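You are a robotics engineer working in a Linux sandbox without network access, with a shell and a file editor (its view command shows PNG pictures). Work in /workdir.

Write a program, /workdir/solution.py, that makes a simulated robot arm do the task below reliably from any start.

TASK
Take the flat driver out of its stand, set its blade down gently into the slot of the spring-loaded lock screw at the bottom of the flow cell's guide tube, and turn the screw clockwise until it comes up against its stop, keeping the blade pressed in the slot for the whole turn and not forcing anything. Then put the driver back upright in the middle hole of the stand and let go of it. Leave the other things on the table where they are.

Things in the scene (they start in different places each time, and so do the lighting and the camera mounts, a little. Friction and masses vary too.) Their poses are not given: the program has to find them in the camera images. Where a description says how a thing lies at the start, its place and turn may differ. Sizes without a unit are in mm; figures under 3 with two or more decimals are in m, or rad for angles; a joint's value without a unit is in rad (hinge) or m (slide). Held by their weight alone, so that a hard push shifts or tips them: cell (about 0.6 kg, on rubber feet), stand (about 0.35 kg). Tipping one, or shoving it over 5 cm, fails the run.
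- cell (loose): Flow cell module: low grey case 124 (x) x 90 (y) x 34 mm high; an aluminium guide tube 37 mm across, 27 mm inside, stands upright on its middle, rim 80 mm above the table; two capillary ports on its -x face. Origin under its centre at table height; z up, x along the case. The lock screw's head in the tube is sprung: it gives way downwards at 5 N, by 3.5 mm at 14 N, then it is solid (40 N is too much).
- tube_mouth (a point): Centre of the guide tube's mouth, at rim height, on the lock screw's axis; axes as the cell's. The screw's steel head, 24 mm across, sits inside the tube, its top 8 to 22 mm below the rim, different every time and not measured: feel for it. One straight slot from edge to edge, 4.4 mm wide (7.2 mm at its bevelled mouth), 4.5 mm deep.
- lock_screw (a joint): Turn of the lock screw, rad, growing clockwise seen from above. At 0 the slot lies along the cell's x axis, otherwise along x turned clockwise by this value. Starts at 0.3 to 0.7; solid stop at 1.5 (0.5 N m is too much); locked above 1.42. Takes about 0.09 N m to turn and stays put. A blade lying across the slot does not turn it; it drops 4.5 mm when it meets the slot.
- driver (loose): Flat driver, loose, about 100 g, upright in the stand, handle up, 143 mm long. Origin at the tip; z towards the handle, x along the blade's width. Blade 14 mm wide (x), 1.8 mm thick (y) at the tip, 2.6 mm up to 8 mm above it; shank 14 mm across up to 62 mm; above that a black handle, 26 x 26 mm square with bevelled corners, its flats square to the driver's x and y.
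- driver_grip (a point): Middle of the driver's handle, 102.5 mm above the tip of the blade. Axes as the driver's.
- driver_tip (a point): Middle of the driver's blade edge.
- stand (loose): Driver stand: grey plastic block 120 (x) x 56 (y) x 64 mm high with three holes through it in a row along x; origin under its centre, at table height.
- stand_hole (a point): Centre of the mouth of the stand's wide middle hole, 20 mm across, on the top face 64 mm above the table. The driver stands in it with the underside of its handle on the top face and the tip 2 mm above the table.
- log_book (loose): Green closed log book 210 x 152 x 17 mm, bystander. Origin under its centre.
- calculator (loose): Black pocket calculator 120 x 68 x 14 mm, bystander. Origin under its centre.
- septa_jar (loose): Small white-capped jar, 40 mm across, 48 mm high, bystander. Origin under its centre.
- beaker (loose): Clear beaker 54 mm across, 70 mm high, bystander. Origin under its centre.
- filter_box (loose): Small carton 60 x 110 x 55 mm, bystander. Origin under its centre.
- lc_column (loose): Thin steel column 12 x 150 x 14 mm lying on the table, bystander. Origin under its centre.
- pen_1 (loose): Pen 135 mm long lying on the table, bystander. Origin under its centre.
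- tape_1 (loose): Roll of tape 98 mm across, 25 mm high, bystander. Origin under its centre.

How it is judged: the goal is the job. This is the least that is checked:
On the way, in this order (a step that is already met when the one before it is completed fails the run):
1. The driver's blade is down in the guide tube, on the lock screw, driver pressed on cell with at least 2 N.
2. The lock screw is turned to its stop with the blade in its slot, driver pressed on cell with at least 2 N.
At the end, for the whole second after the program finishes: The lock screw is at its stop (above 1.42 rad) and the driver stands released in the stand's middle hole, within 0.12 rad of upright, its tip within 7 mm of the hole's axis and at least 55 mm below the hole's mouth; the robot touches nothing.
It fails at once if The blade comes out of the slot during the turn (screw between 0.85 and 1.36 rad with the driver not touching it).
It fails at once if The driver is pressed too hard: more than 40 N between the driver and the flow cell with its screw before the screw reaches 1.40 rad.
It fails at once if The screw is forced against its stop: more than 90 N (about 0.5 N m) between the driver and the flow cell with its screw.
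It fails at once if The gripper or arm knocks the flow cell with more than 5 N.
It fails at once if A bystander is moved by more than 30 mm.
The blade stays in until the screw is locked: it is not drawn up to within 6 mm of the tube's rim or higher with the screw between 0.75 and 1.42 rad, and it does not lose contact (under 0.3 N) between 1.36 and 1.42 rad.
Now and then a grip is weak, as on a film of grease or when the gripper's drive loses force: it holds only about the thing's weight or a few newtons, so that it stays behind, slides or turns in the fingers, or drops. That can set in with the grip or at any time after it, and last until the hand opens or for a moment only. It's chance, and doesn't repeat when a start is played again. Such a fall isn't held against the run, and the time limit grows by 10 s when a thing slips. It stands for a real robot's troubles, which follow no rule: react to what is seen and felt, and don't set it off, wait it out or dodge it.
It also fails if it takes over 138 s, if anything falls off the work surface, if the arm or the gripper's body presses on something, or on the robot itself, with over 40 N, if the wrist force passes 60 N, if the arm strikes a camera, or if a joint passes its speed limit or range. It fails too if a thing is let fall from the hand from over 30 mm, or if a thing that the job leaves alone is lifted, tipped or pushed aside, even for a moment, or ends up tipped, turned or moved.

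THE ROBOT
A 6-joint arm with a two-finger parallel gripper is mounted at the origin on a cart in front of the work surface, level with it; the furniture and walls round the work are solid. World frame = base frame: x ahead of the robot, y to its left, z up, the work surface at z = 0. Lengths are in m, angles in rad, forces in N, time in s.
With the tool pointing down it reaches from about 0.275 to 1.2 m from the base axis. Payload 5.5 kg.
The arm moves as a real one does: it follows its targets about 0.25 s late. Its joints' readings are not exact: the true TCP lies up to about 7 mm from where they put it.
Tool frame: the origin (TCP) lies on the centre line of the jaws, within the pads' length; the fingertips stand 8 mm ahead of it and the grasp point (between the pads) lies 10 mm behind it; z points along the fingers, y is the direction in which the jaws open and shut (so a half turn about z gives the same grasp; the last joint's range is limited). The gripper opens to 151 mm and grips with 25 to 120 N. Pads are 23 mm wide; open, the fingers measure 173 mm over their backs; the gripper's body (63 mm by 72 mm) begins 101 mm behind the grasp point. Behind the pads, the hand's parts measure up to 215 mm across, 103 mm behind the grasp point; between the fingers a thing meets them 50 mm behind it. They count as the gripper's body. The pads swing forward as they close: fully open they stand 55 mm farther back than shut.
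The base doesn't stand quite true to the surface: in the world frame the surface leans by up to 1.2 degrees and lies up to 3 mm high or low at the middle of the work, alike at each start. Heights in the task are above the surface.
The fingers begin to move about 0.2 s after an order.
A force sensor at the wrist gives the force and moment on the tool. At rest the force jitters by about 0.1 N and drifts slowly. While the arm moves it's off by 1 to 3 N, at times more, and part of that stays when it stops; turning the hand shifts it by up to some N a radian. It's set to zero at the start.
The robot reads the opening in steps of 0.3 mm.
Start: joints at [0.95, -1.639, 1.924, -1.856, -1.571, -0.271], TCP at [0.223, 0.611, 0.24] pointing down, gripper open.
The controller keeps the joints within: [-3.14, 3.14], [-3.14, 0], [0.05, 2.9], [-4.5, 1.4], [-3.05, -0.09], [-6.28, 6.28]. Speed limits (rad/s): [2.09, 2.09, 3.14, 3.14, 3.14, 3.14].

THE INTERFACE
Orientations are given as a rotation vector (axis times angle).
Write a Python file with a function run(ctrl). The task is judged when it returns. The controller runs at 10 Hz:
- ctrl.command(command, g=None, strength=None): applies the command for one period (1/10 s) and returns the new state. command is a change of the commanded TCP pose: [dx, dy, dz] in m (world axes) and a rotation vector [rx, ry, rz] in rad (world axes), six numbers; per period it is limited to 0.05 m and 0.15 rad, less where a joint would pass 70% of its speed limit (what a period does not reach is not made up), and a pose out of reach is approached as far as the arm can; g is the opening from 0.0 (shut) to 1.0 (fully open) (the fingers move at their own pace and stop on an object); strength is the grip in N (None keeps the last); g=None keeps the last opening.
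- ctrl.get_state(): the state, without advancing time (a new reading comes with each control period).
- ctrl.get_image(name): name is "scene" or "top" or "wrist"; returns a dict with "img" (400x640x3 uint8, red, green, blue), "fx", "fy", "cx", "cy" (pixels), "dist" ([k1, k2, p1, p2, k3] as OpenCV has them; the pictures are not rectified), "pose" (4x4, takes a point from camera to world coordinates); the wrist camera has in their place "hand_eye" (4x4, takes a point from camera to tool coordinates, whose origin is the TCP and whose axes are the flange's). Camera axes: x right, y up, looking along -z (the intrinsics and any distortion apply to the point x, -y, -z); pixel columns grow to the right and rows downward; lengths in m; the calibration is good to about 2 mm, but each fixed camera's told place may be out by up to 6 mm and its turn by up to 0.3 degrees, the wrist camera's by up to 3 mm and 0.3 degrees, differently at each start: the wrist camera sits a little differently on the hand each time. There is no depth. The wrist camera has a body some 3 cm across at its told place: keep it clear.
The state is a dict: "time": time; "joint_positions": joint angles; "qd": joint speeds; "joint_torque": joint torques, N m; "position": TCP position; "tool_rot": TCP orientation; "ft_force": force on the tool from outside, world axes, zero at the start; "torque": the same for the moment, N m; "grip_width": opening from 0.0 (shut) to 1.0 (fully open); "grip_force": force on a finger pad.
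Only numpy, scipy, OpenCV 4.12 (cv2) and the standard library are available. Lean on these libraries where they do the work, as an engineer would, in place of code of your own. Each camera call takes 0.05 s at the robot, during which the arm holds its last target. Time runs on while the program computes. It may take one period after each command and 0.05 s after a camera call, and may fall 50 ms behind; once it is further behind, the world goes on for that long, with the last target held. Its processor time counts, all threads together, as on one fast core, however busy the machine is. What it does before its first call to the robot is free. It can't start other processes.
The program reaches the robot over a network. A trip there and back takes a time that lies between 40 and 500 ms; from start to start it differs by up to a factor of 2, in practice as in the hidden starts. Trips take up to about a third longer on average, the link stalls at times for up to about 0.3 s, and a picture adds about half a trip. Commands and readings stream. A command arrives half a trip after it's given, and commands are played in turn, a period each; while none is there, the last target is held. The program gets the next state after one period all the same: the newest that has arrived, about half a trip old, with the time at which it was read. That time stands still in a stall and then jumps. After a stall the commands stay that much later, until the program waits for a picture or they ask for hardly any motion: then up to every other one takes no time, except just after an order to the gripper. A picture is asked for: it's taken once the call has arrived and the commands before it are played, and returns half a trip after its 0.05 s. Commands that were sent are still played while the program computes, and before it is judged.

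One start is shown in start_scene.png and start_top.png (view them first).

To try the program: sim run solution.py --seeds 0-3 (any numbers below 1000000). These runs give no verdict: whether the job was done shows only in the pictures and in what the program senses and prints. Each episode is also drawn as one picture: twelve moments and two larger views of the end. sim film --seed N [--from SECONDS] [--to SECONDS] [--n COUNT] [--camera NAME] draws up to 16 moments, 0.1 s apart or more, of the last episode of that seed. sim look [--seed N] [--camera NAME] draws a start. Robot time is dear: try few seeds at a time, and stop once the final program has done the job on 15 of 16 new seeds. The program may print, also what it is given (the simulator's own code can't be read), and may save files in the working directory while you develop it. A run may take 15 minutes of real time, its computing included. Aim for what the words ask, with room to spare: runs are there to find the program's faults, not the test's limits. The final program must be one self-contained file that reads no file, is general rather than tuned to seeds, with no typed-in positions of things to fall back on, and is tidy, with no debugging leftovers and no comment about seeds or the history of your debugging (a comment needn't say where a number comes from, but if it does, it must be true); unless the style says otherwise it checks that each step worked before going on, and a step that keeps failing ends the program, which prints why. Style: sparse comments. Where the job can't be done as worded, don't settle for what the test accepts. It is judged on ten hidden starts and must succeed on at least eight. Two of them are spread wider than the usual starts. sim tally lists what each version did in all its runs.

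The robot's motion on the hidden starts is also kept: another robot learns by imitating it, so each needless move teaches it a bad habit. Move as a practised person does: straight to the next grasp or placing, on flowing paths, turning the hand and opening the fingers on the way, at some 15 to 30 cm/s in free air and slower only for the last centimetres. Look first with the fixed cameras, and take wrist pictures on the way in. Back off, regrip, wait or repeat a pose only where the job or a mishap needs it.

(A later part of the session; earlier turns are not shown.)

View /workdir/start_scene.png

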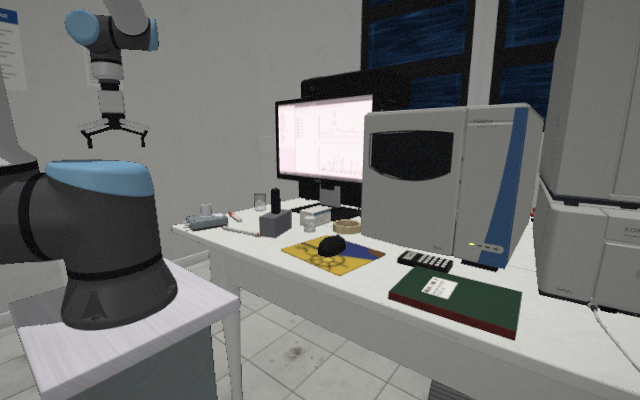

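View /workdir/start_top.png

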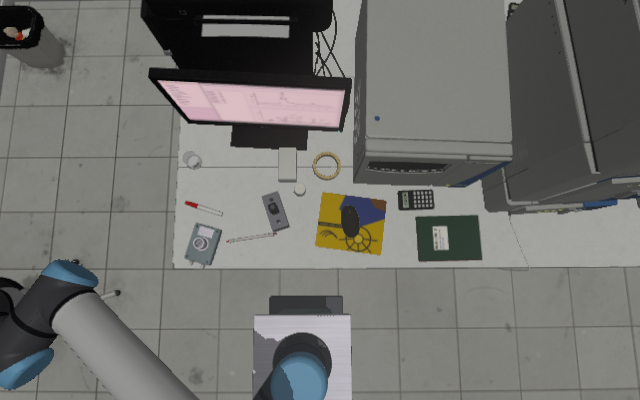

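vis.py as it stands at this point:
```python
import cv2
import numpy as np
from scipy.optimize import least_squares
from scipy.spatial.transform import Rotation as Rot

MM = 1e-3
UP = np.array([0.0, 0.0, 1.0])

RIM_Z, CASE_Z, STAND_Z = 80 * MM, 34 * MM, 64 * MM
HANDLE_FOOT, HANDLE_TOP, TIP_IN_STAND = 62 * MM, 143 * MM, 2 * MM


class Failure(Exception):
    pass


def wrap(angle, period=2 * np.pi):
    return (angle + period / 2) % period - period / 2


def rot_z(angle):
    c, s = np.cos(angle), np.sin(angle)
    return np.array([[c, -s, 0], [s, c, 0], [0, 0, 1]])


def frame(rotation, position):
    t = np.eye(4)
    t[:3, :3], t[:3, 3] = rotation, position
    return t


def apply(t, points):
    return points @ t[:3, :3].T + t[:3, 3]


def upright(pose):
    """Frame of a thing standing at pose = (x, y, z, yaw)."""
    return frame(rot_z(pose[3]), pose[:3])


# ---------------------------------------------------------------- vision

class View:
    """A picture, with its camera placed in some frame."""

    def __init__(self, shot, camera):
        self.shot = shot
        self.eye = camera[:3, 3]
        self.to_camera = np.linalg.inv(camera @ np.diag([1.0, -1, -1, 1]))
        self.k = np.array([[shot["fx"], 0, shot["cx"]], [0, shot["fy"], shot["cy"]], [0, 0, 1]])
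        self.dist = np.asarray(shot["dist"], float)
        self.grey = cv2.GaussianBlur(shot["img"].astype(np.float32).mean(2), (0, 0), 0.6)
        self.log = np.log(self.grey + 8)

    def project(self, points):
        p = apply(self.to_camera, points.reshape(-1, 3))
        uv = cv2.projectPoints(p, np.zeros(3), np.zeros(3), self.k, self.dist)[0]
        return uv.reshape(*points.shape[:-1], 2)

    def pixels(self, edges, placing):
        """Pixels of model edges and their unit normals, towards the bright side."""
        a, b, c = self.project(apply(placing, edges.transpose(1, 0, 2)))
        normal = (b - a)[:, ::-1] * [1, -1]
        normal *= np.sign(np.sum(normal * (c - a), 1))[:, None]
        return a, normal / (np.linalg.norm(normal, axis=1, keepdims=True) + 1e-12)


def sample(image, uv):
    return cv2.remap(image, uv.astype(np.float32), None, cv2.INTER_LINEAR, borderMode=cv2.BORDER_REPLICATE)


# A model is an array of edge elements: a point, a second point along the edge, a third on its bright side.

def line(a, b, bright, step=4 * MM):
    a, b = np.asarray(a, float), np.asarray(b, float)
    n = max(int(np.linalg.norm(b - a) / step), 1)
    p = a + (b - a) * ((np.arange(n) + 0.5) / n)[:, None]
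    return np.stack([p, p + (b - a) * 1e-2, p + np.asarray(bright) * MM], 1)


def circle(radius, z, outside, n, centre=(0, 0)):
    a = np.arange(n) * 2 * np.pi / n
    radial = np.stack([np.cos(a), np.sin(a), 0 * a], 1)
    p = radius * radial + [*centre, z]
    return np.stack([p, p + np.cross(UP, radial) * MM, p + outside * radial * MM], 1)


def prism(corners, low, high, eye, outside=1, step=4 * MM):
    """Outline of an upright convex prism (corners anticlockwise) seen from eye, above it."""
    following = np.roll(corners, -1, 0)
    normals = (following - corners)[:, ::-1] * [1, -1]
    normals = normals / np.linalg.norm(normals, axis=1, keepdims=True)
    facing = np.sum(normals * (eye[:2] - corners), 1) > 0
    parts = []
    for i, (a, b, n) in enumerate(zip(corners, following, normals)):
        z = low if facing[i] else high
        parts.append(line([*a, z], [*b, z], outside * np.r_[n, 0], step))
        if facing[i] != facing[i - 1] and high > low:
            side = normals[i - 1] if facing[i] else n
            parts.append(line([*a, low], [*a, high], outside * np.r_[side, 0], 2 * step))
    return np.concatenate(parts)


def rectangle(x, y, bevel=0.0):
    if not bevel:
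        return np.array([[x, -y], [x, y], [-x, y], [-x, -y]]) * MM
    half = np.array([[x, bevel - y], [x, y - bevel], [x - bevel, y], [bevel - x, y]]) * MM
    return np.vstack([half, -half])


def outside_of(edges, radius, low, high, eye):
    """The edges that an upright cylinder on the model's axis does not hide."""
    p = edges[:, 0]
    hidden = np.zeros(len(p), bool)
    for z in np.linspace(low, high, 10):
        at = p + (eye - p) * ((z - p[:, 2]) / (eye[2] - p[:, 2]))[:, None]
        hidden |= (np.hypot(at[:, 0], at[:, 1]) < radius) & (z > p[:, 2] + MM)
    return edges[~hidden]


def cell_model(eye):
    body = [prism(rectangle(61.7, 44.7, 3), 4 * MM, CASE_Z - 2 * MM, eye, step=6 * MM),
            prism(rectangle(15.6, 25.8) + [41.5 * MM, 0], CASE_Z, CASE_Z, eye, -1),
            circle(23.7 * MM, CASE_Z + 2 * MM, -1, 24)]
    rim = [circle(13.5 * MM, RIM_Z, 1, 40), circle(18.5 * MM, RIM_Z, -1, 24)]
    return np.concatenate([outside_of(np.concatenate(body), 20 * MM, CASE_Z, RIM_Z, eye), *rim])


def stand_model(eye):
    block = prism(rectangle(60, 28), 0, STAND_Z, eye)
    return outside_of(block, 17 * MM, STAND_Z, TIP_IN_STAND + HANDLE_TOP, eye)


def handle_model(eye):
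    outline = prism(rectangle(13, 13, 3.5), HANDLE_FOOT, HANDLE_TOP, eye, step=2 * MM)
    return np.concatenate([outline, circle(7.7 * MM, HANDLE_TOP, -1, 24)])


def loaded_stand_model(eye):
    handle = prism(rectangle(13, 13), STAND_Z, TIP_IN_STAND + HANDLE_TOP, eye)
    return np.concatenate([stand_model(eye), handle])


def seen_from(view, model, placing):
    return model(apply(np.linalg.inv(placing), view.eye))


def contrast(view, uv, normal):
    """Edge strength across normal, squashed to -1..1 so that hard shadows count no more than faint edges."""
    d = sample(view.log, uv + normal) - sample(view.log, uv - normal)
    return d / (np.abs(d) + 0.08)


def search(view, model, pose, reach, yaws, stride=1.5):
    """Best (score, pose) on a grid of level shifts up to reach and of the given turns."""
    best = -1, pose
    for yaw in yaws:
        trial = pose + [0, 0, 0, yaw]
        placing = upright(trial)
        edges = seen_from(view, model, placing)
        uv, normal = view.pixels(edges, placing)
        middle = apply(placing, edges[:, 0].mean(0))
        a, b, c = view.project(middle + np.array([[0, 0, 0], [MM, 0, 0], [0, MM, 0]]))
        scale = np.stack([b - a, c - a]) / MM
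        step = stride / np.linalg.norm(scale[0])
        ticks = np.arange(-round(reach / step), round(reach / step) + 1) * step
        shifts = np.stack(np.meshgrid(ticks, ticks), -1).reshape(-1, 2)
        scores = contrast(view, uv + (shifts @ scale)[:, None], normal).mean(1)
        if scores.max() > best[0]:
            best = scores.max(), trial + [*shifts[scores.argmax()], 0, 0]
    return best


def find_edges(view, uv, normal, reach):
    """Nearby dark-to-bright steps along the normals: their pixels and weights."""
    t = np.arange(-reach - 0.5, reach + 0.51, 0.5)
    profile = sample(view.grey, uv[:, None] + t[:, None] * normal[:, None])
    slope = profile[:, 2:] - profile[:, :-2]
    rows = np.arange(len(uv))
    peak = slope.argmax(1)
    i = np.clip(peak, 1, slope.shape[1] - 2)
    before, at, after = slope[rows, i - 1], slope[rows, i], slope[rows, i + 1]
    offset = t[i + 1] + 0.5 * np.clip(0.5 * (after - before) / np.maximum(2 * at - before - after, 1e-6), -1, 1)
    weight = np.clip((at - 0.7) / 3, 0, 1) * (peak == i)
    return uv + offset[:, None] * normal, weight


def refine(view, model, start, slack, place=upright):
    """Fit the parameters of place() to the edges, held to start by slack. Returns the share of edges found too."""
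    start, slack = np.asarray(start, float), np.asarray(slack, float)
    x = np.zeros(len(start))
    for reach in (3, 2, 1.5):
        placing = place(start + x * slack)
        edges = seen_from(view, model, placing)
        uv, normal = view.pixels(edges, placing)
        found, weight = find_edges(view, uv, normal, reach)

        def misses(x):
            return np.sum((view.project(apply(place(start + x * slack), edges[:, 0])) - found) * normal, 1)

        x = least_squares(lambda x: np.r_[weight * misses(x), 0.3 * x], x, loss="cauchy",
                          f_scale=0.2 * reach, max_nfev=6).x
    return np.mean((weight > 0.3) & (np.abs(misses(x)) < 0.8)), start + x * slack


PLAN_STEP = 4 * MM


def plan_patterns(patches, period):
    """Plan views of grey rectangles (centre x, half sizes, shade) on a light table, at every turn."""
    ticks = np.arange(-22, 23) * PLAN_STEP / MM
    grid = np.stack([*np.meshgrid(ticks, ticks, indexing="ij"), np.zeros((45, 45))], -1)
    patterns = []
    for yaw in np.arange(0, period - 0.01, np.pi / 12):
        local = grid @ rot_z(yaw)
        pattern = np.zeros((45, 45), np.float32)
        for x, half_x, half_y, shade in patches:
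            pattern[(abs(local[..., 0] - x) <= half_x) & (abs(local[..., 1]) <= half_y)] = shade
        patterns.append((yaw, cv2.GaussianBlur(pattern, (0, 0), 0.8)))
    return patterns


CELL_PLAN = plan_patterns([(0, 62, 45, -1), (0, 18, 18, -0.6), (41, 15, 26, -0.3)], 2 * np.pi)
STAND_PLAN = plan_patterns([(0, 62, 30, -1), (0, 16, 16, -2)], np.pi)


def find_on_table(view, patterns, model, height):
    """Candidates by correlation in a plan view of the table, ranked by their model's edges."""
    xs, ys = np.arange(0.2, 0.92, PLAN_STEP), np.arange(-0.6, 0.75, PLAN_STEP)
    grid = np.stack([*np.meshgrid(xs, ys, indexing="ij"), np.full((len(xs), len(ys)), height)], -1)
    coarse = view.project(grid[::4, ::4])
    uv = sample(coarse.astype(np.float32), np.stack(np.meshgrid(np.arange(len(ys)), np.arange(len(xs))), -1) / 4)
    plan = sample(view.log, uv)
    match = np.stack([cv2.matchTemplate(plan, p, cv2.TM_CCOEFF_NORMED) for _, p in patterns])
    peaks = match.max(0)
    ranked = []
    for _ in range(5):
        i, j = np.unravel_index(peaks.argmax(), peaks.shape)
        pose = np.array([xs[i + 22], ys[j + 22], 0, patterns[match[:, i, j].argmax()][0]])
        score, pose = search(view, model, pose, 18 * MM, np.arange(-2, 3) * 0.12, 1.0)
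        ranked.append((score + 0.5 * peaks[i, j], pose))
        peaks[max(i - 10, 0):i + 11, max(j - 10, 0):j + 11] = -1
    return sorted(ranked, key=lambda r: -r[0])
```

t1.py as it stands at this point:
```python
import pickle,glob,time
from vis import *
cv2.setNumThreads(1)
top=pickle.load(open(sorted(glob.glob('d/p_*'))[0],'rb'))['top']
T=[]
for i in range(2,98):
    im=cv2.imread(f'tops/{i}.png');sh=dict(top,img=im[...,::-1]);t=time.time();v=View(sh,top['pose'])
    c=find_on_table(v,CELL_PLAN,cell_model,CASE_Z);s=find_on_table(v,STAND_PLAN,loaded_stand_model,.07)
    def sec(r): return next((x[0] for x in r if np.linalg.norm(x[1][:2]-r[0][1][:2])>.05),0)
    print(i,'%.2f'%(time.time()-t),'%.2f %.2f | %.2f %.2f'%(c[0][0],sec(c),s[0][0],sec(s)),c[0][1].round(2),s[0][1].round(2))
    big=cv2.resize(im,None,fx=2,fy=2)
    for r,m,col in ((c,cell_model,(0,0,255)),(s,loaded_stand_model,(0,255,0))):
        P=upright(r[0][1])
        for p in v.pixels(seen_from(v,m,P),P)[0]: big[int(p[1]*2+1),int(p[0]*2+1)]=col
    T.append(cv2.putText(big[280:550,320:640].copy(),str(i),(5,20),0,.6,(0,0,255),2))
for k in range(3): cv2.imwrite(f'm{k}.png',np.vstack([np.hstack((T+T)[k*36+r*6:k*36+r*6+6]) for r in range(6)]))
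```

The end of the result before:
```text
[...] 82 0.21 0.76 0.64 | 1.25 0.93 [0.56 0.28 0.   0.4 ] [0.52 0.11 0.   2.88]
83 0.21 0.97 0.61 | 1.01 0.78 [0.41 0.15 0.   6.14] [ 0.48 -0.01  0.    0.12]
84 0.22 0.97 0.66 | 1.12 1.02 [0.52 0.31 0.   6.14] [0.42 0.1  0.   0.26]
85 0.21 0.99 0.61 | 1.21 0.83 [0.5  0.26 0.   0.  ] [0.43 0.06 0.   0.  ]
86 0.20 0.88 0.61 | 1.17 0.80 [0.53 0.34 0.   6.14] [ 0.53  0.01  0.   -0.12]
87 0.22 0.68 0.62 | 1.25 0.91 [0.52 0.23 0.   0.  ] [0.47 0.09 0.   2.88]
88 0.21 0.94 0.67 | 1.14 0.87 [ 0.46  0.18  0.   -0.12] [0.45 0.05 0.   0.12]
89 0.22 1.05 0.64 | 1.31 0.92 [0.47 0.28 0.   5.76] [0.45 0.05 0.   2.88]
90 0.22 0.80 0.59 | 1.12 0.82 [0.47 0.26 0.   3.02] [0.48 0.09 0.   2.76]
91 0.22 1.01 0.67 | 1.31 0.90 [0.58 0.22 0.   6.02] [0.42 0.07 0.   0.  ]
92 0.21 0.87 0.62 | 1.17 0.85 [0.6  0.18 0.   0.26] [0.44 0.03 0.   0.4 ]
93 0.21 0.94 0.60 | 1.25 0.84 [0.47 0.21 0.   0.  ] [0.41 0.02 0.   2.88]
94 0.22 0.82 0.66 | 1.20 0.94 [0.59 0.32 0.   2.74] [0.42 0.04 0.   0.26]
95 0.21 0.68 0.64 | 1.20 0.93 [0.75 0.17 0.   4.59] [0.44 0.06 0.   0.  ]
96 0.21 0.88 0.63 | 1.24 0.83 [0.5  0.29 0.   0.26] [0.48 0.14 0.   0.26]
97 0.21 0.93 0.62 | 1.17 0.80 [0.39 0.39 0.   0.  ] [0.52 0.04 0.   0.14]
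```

```bash
cd /workdir; python3 - <<'E'
import cv2,numpy as np
T=[cv2.resize(cv2.imread(f'tops/{i}.png')[150:280,160:320],None,fx=3,fy=3,interpolation=cv2.INTER_CUBIC) for i in (20,25,44,65,66,70,95,90,94,87,30,84)]
cv2.imwrite('o.png',np.vstack([np.hstack(T[r*4:r*4+4]) for r in range(3)]))
E
```

View /workdir/o.png

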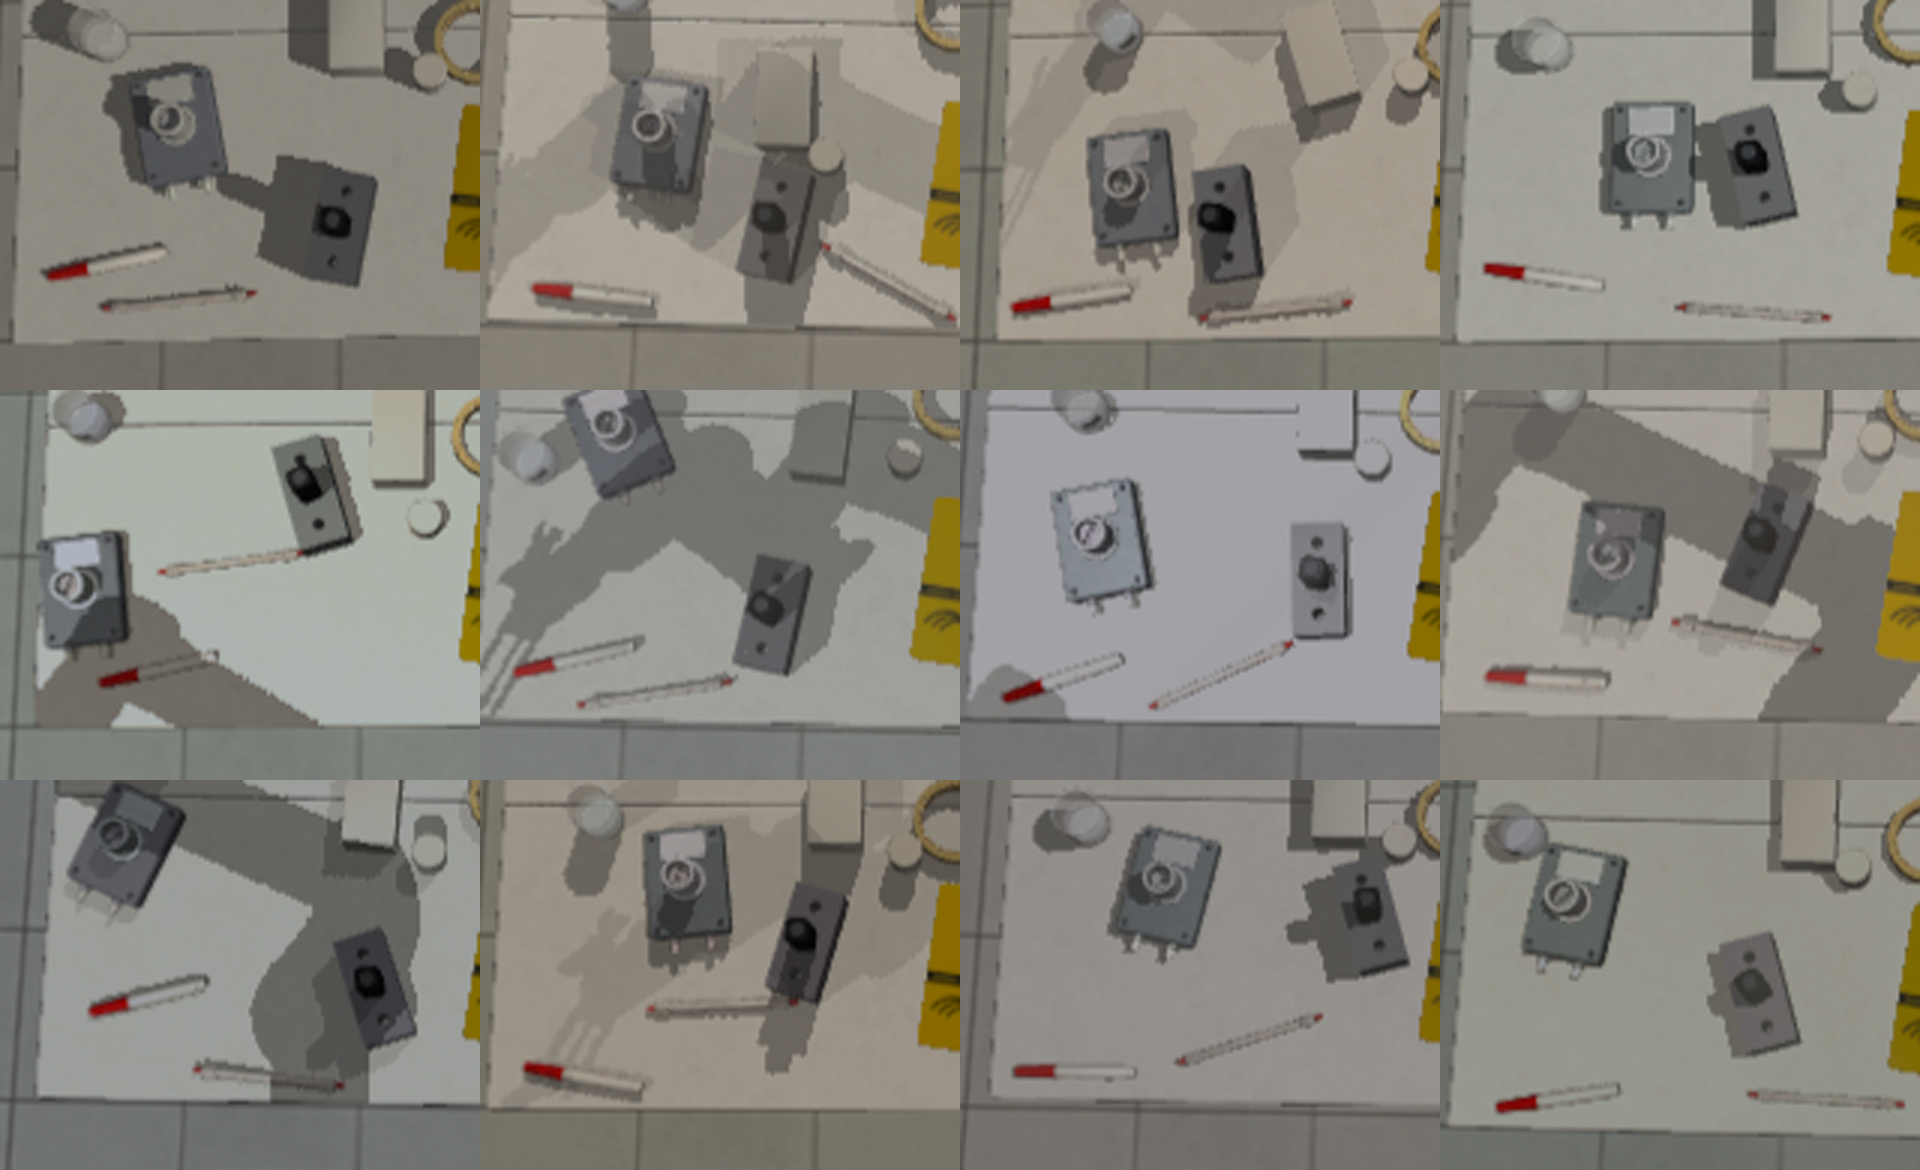

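```bash
cd /workdir; python3 - <<'E'
s=open('vis.py').read()
s=s[:s.index('PLAN_STEP =')]+'''def find_on_table(view, model, period):
    """Poses of a model anywhere in front of the robot, best first, by edge votes in plan views at its heights."""
    step, layer, margin = 4 * MM, 16 * MM, 20
    xs, ys = np.arange(0.2, 0.85, step), np.arange(-0.45, 0.7, step)
    grid = np.stack(np.meshgrid(xs[::4], ys[::4], indexing="ij"), -1)
    dense = np.stack(np.meshgrid(np.arange(len(ys)), np.arange(len(xs))), -1) / 4

    @cache
    def slopes(level):
        uv = view.project(np.dstack([grid, np.full(grid.shape[:2], level * layer)]))
        plan = sample(view.log, sample(uv.astype(np.float32), dense))
        along_x, along_y = np.gradient(plan)
        size = np.hypot(along_x, along_y) + 0.04
        return along_x / size, along_y / size

    @cache
    def votes(level, sector):
        along_x, along_y = slopes(level)
        return cv2.addWeighted(along_x, np.cos(sector * np.pi / 8), along_y, np.sin(sector * np.pi / 8), 0)

    rows, cols = len(xs) - 2 * margin, len(ys) - 2 * margin
    yaws = np.arange(0, period - 0.01, np.pi / 18)
    tally = np.zeros((len(yaws), rows, cols), np.float32)
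    for total, yaw in zip(tally, yaws):
        edges = seen_from(view, model, upright([xs.mean(), ys.mean(), 0, yaw]))[::2] @ rot_z(yaw).T
        cells = np.rint(edges[:, 0] / [step, step, layer]).astype(int) + [margin, margin, 0]
        bright = edges[:, 2] - edges[:, 0]
        sectors = np.rint(np.arctan2(bright[:, 1], bright[:, 0]) * 8 / np.pi).astype(int) % 16
        for (i, j, level), sector in zip(cells.tolist(), sectors.tolist()):
            total += votes(level, sector)[i:i + rows, j:j + cols]
    peaks = tally.max(0)
    ranked = []
    for _ in range(5):
        i, j = np.unravel_index(peaks.argmax(), peaks.shape)
        pose = np.array([xs[i + margin], ys[j + margin], 0, yaws[tally[:, i, j].argmax()]])
        ranked.append(search(view, model, pose, 6 * MM, np.arange(-2, 3) * 0.06, 0.6))
        peaks[max(i - 8, 0):i + 9, max(j - 8, 0):j + 9] = -np.inf
    return sorted(ranked, key=lambda r: -r[0])
'''
open('vis.py','w').write('from functools import cache\n\n'+s)
s=open('t1.py').read().replace('CELL_PLAN,cell_model,CASE_Z','cell_model,2*np.pi').replace('STAND_PLAN,loaded_stand_model,.07','loaded_stand_model,np.pi')
open('t1.py','w').write(s)
E
python3 t1.py | sort -k3 -n | awk 'NR<16||NR%12==0'; echo; python3 t1.py | awk '{print $6-$7,$0}' | sort -n | head -12
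```

```text
30 0.31 0.45 0.37 | 0.64 0.61 [0.54 0.23 0.   2.91] [0.5  0.   0.   0.29]
31 0.33 0.46 0.37 | 0.81 0.59 [0.47 0.27 0.   3.08] [0.46 0.05 0.   2.97]
36 0.36 0.47 0.34 | 0.80 0.49 [0.52 0.18 0.   3.03] [0.45 0.02 0.   2.85]
65 0.33 0.47 0.37 | 0.67 0.61 [0.48 0.22 0.   0.  ] [0.47 0.1  0.   0.23]
71 0.35 0.47 0.33 | 0.80 0.55 [0.59 0.15 0.   3.2 ] [0.48 0.03 0.   2.79]
38 0.33 0.48 0.35 | 0.83 0.61 [0.42 0.28 0.   3.26] [ 0.46  0.13  0.   -0.06]
54 0.35 0.48 0.30 | 0.79 0.56 [0.58 0.14 0.   0.06] [0.4  0.09 0.   0.29]
61 0.30 0.48 0.35 | 0.85 0.60 [0.48 0.31 0.   0.17] [0.59 0.12 0.   0.11]
82 0.61 0.48 0.35 | 0.83 0.59 [0.56 0.28 0.   3.55] [0.52 0.12 0.   2.85]
95 0.30 0.48 0.36 | 0.77 0.59 [0.49 0.3  0.   0.17] [0.44 0.05 0.   0.  ]
20 0.33 0.49 0.32 | 0.77 0.60 [0.52 0.26 0.   0.29] [0.4  0.08 0.   2.97]
22 0.36 0.49 0.34 | 0.82 0.60 [0.57 0.21 0.   0.17] [0.41 0.02 0.   2.79]
41 0.33 0.49 0.33 | 0.79 0.59 [0.56 0.32 0.   0.06] [0.57 0.05 0.   2.97]
42 0.35 0.49 0.35 | 0.77 0.57 [0.56 0.34 0.   3.26] [ 0.41  0.08  0.   -0.06]
59 0.30 0.49 0.34 | 0.78 0.63 [0.58 0.21 0.   3.49] [0.42 0.08 0.   0.12]
96 0.30 0.51 0.34 | 0.81 0.51 [0.5  0.29 0.   3.38] [0.48 0.14 0.   0.29]
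74 0.36 0.54 0.38 | 0.77 0.59 [0.5  0.28 0.   0.41] [0.53 0.04 0.   0.23]
32 0.34 0.57 0.35 | 0.83 0.61 [0.54 0.31 0.   0.  ] [0.47 0.06 0.   0.11]
28 0.39 0.59 0.36 | 0.83 0.61 [0.47 0.28 0.   5.87] [0.51 0.15 0.   0.17]
80 0.62 0.60 0.37 | 0.81 0.60 [0.48 0.29 0.   0.05] [0.45 0.06 0.   2.85]
50 0.34 0.64 0.32 | 0.80 0.60 [0.48 0.31 0.   5.82] [0.46 0.06 0.   0.23]
76 0.62 0.72 0.32 | 0.85 0.59 [ 0.42  0.33  0.   -0.06] [0.43 0.06 0.   2.85]

0.03 30 0.36 0.45 0.37 | 0.64 0.61 [0.54 0.23 0.   2.91] [0.5  0.   0.   0.29]
0.04 84 0.34 0.61 0.39 | 0.68 0.64 [0.52 0.31 0.   6.05] [0.42 0.1  0.   0.23]
0.06 65 0.34 0.47 0.37 | 0.67 0.61 [0.48 0.22 0.   0.  ] [0.47 0.1  0.   0.23]
0.08 51 0.32 0.63 0.34 | 0.67 0.59 [0.49 0.28 0.   6.17] [0.48 0.05 0.   0.23]
0.1 81 0.35 0.58 0.30 | 0.69 0.59 [0.59 0.23 0.   6.11] [0.47 0.01 0.   0.17]
0.12 21 0.40 0.53 0.33 | 0.73 0.61 [0.48 0.35 0.   3.03] [0.44 0.12 0.   2.85]
0.12 52 0.32 0.69 0.31 | 0.81 0.69 [ 0.48  0.2   0.   -0.06] [0.42 0.04 0.   0.  ]
0.13 25 0.41 0.60 0.33 | 0.70 0.57 [0.51 0.26 0.   6.17] [0.41 0.13 0.   2.91]
0.14 15 0.32 0.53 0.35 | 0.70 0.56 [0.41 0.23 0.   0.17] [ 0.42  0.04  0.   -0.12]
0.14 23 0.57 0.68 0.33 | 0.81 0.67 [0.56 0.37 0.   5.87] [ 0.45  0.06  0.   -0.06]
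0.14 27 0.36 0.50 0.33 | 0.75 0.61 [0.58 0.33 0.   6.11] [0.51 0.13 0.   0.23]
0.15 45 0.33 0.61 0.33 | 0.76 0.61 [0.51 0.25 0.   0.29] [0.46 0.01 0.   0.11]
```

```bash
cd /workdir; python3 - <<'E'
s=open('vis.py').read()
s=s.replace('''    block = prism(rectangle(60, 28), 0, STAND_Z, eye)
    return outside_of(block,''','''    holes = [circle(5.8 * MM, STAND_Z, 1, 16, (x, 0)) for x in (-38 * MM, 38 * MM)]
    block = np.concatenate([prism(rectangle(60, 28), 0, STAND_Z, eye, step=5 * MM), *holes])
    return outside_of(block,''')
s=s.replace("handle = prism(rectangle(13, 13), STAND_Z, TIP_IN_STAND + HANDLE_TOP, eye)","handle = prism(rectangle(13, 13), STAND_Z, TIP_IN_STAND + HANDLE_TOP, eye, step=3 * MM)")
open('vis.py','w').write(s)
E
python3 t1.py | awk '{print $6-$7,$0}' | sort -n | head -8
```

View /workdir/m0.png

```text
0.21 84 0.61 0.61 0.39 | 0.71 0.50 [0.52 0.31 0.   6.05] [0.42 0.1  0.   0.23]
0.22 65 0.45 0.47 0.37 | 0.73 0.51 [0.48 0.22 0.   0.  ] [0.47 0.1  0.   0.23]
0.23 30 0.34 0.45 0.37 | 0.69 0.46 [0.54 0.23 0.   2.91] [0.5  0.   0.   0.29]
0.24 90 0.59 0.58 0.29 | 0.72 0.48 [0.47 0.26 0.   6.17] [0.48 0.09 0.   2.73]
0.25 23 0.38 0.68 0.33 | 0.82 0.57 [0.56 0.37 0.   5.87] [ 0.45  0.06  0.   -0.06]
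0.26 81 0.38 0.58 0.30 | 0.71 0.45 [0.59 0.23 0.   6.11] [0.47 0.01 0.   0.17]
0.27 27 0.33 0.50 0.33 | 0.77 0.50 [0.58 0.33 0.   6.11] [0.51 0.13 0.   0.29]
0.27 97 0.38 0.59 0.30 | 0.77 0.50 [0.39 0.39 0.   0.  ] [0.52 0.04 0.   0.17]
```

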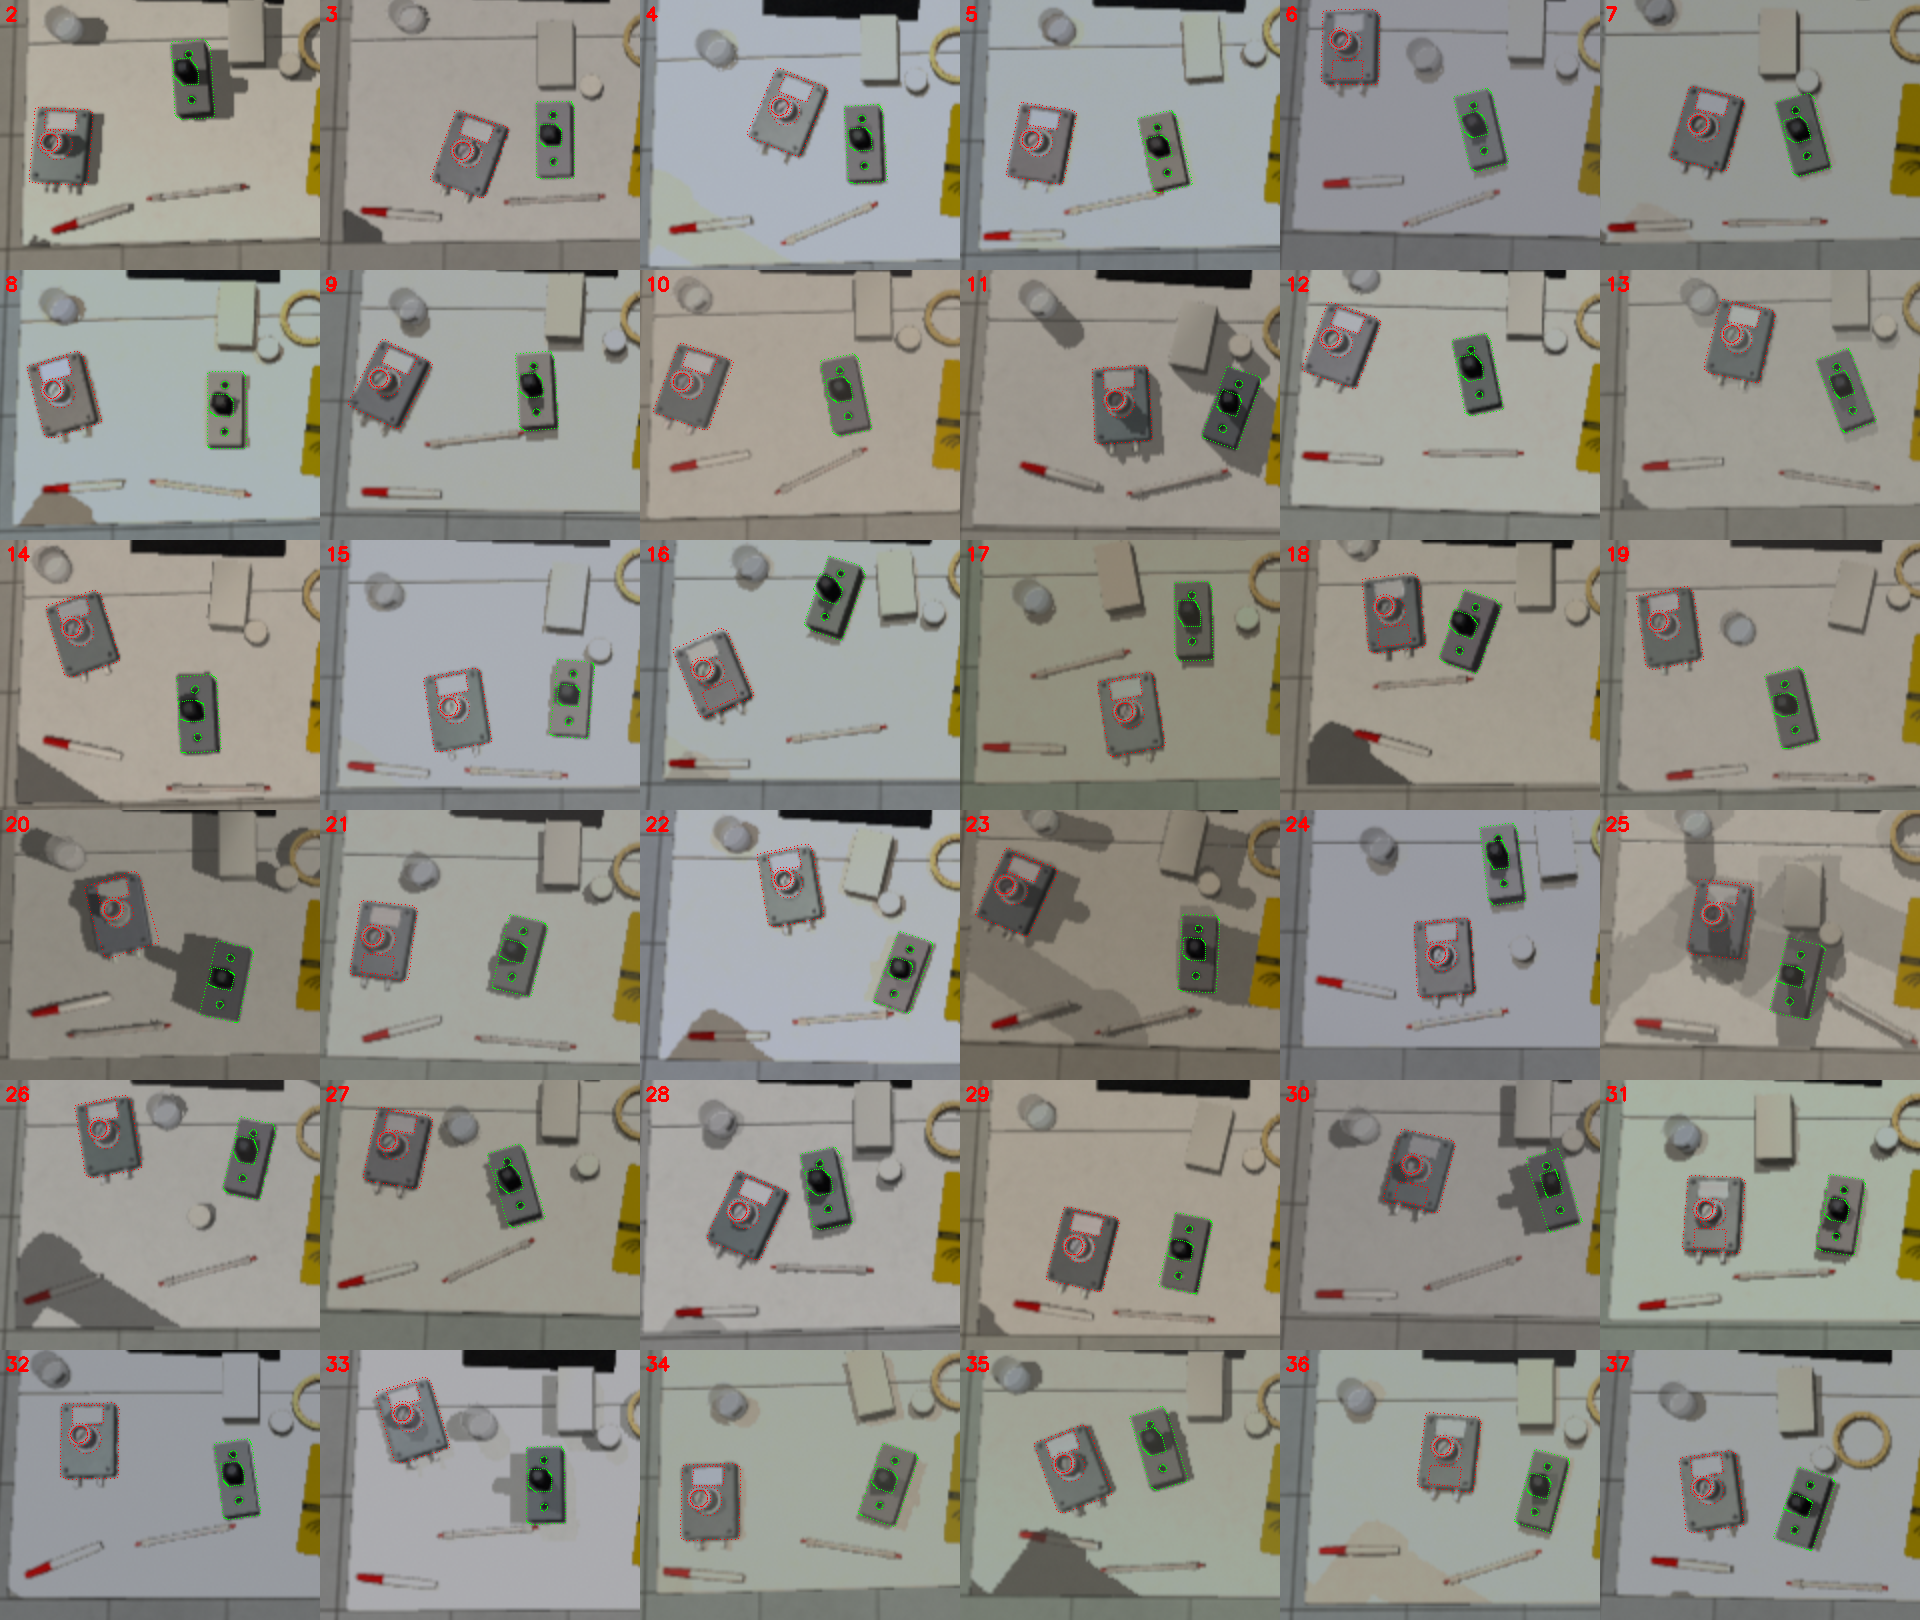

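```bash
cd /workdir; python3 - <<'E'
s=open('vis.py').read()
s=s.replace('''            circle(23.7 * MM, CASE_Z + 2 * MM, -1, 24)]
''','''            circle(23.7 * MM, CASE_Z + 2 * MM, -1, 24),
            *(circle(3.6 * MM, CASE_Z, 1, 6, corner) for corner in rectangle(53.5, 36))]
''')
open('vis.py','w').write(s)
E
cat > dbg.py <<'E'
from vis import *
np.set_printoptions(precision=4,suppress=True,linewidth=200)
def tool(s): return frame(Rot.from_rotvec(s['tool_rot']).as_matrix(),s['position'])
def crop(v,pts,c=None,h=None,S=600):
    allp=np.vstack(pts); c=(allp.max(0)+allp.min(0))/2 if c is None else np.array(c); h=h or np.ptp(allp,axis=0).max()/2+10
    k=S/2/h; M=np.array([[k,0,S/2-k*c[0]],[0,k,S/2-k*c[1]]])
    o=cv2.warpAffine(v.shot['img'][...,::-1],M,(S,S),flags=cv2.INTER_CUBIC)
    o=(255*(o/max(o.max(),1))**.7).astype('u1').copy()
    for P,col in zip(pts,[(0,0,255),(0,255,0),(255,0,0),(0,255,255)]):
        for p in P: cv2.circle(o,tuple(np.rint((p@M[:,:2].T+M[:,2])).astype(int).tolist()),1,col,-1)
    return o
def mp(v,m,P): return v.pixels(seen_from(v,m,P),P)[0]
def sheet(T,n,f='o.png'):
    T=T+[0*T[0]]*(-len(T)%n); cv2.imwrite(f,np.vstack([np.hstack(T[i:i+n]) for i in range(0,len(T),n)]))
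E
cat > t2.py <<'E'
import pickle,time
from dbg import *
L,I=pickle.load(open('d/q.pkl','rb'));T=[]
for i in range(4):
    im,s=I[i];v=View(im,tool(s)@im['hand_eye']);t=time.time()
    sc,c=search(v,cell_model,np.array([.595,.292,0,.42]),.025,np.arange(-2,3)*.05);q,c=refine(v,cell_model,c,[.005,.005,.005,.05]);print('cell',sc,q,c,time.time()-t)
    if i in(1,2):T.append(crop(v,[mp(v,cell_model,upright(c))]))
    if i>1:
        t=time.time();sc,c=search(v,stand_model,np.array([.578,.057,0,-.33]),.025,np.arange(-2,3)*.05);q,c=refine(v,stand_model,c,[.005,.005,.005,.05]);print('stand',sc,q,c)
        sc,h=search(v,handle_model,c+[0,0,.002,0],.005,np.arange(-7,8)*.1,.7);q,h=refine(v,handle_model,h,[.003,.003,.001,.1]);print('handle',sc,q,h,time.time()-t)
        T.append(crop(v,[mp(v,stand_model,upright(c)),mp(v,handle_model,upright(h))]))
for i in (0,4):
    im,s=I[i];v=View(im,im['hand_eye']);w=s['grip_width']*.151/2;b=.0045 if i==0 else .001
    pts=[v.project(np.array([[x,sg*y,z] for x in(-.0115,.0115) for y in (w,w+.011) for z in np.linspace(.008-b,-.028-b,10)])) for sg in(1,-1)]
    T.append(crop(v,pts))
sheet(T,3)
E
python3 t2.py
```

View /workdir/o.png

```text
cell 0.5498461 0.6587677725118484 [0.6037 0.2838 0.004  0.4004] 0.1655561923980713
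cell 0.508124 0.6057692307692307 [0.6039 0.2841 0.0048 0.4005] 0.22162652015686035
cell 0.5646938 0.735 [ 0.6108  0.2891 -0.0005  0.408 ] 0.1485118865966797
stand 0.68157893 0.8571428571428571 [ 0.5855  0.046   0.0037 -0.3362]
handle 0.6887535 0.7222222222222222 [ 0.5882  0.0438 -0.0014 -0.1941] 0.14342617988586426
cell 0.5521825 0.7487179487179487 [0.6109 0.2892 0.0003 0.4088] 0.11778926849365234
stand 0.6504098 0.8571428571428571 [ 0.5854  0.046   0.0039 -0.3344]
handle 0.66977876 0.6851851851851852 [ 0.5883  0.0438 -0.0002 -0.1934] 0.15400242805480957
```

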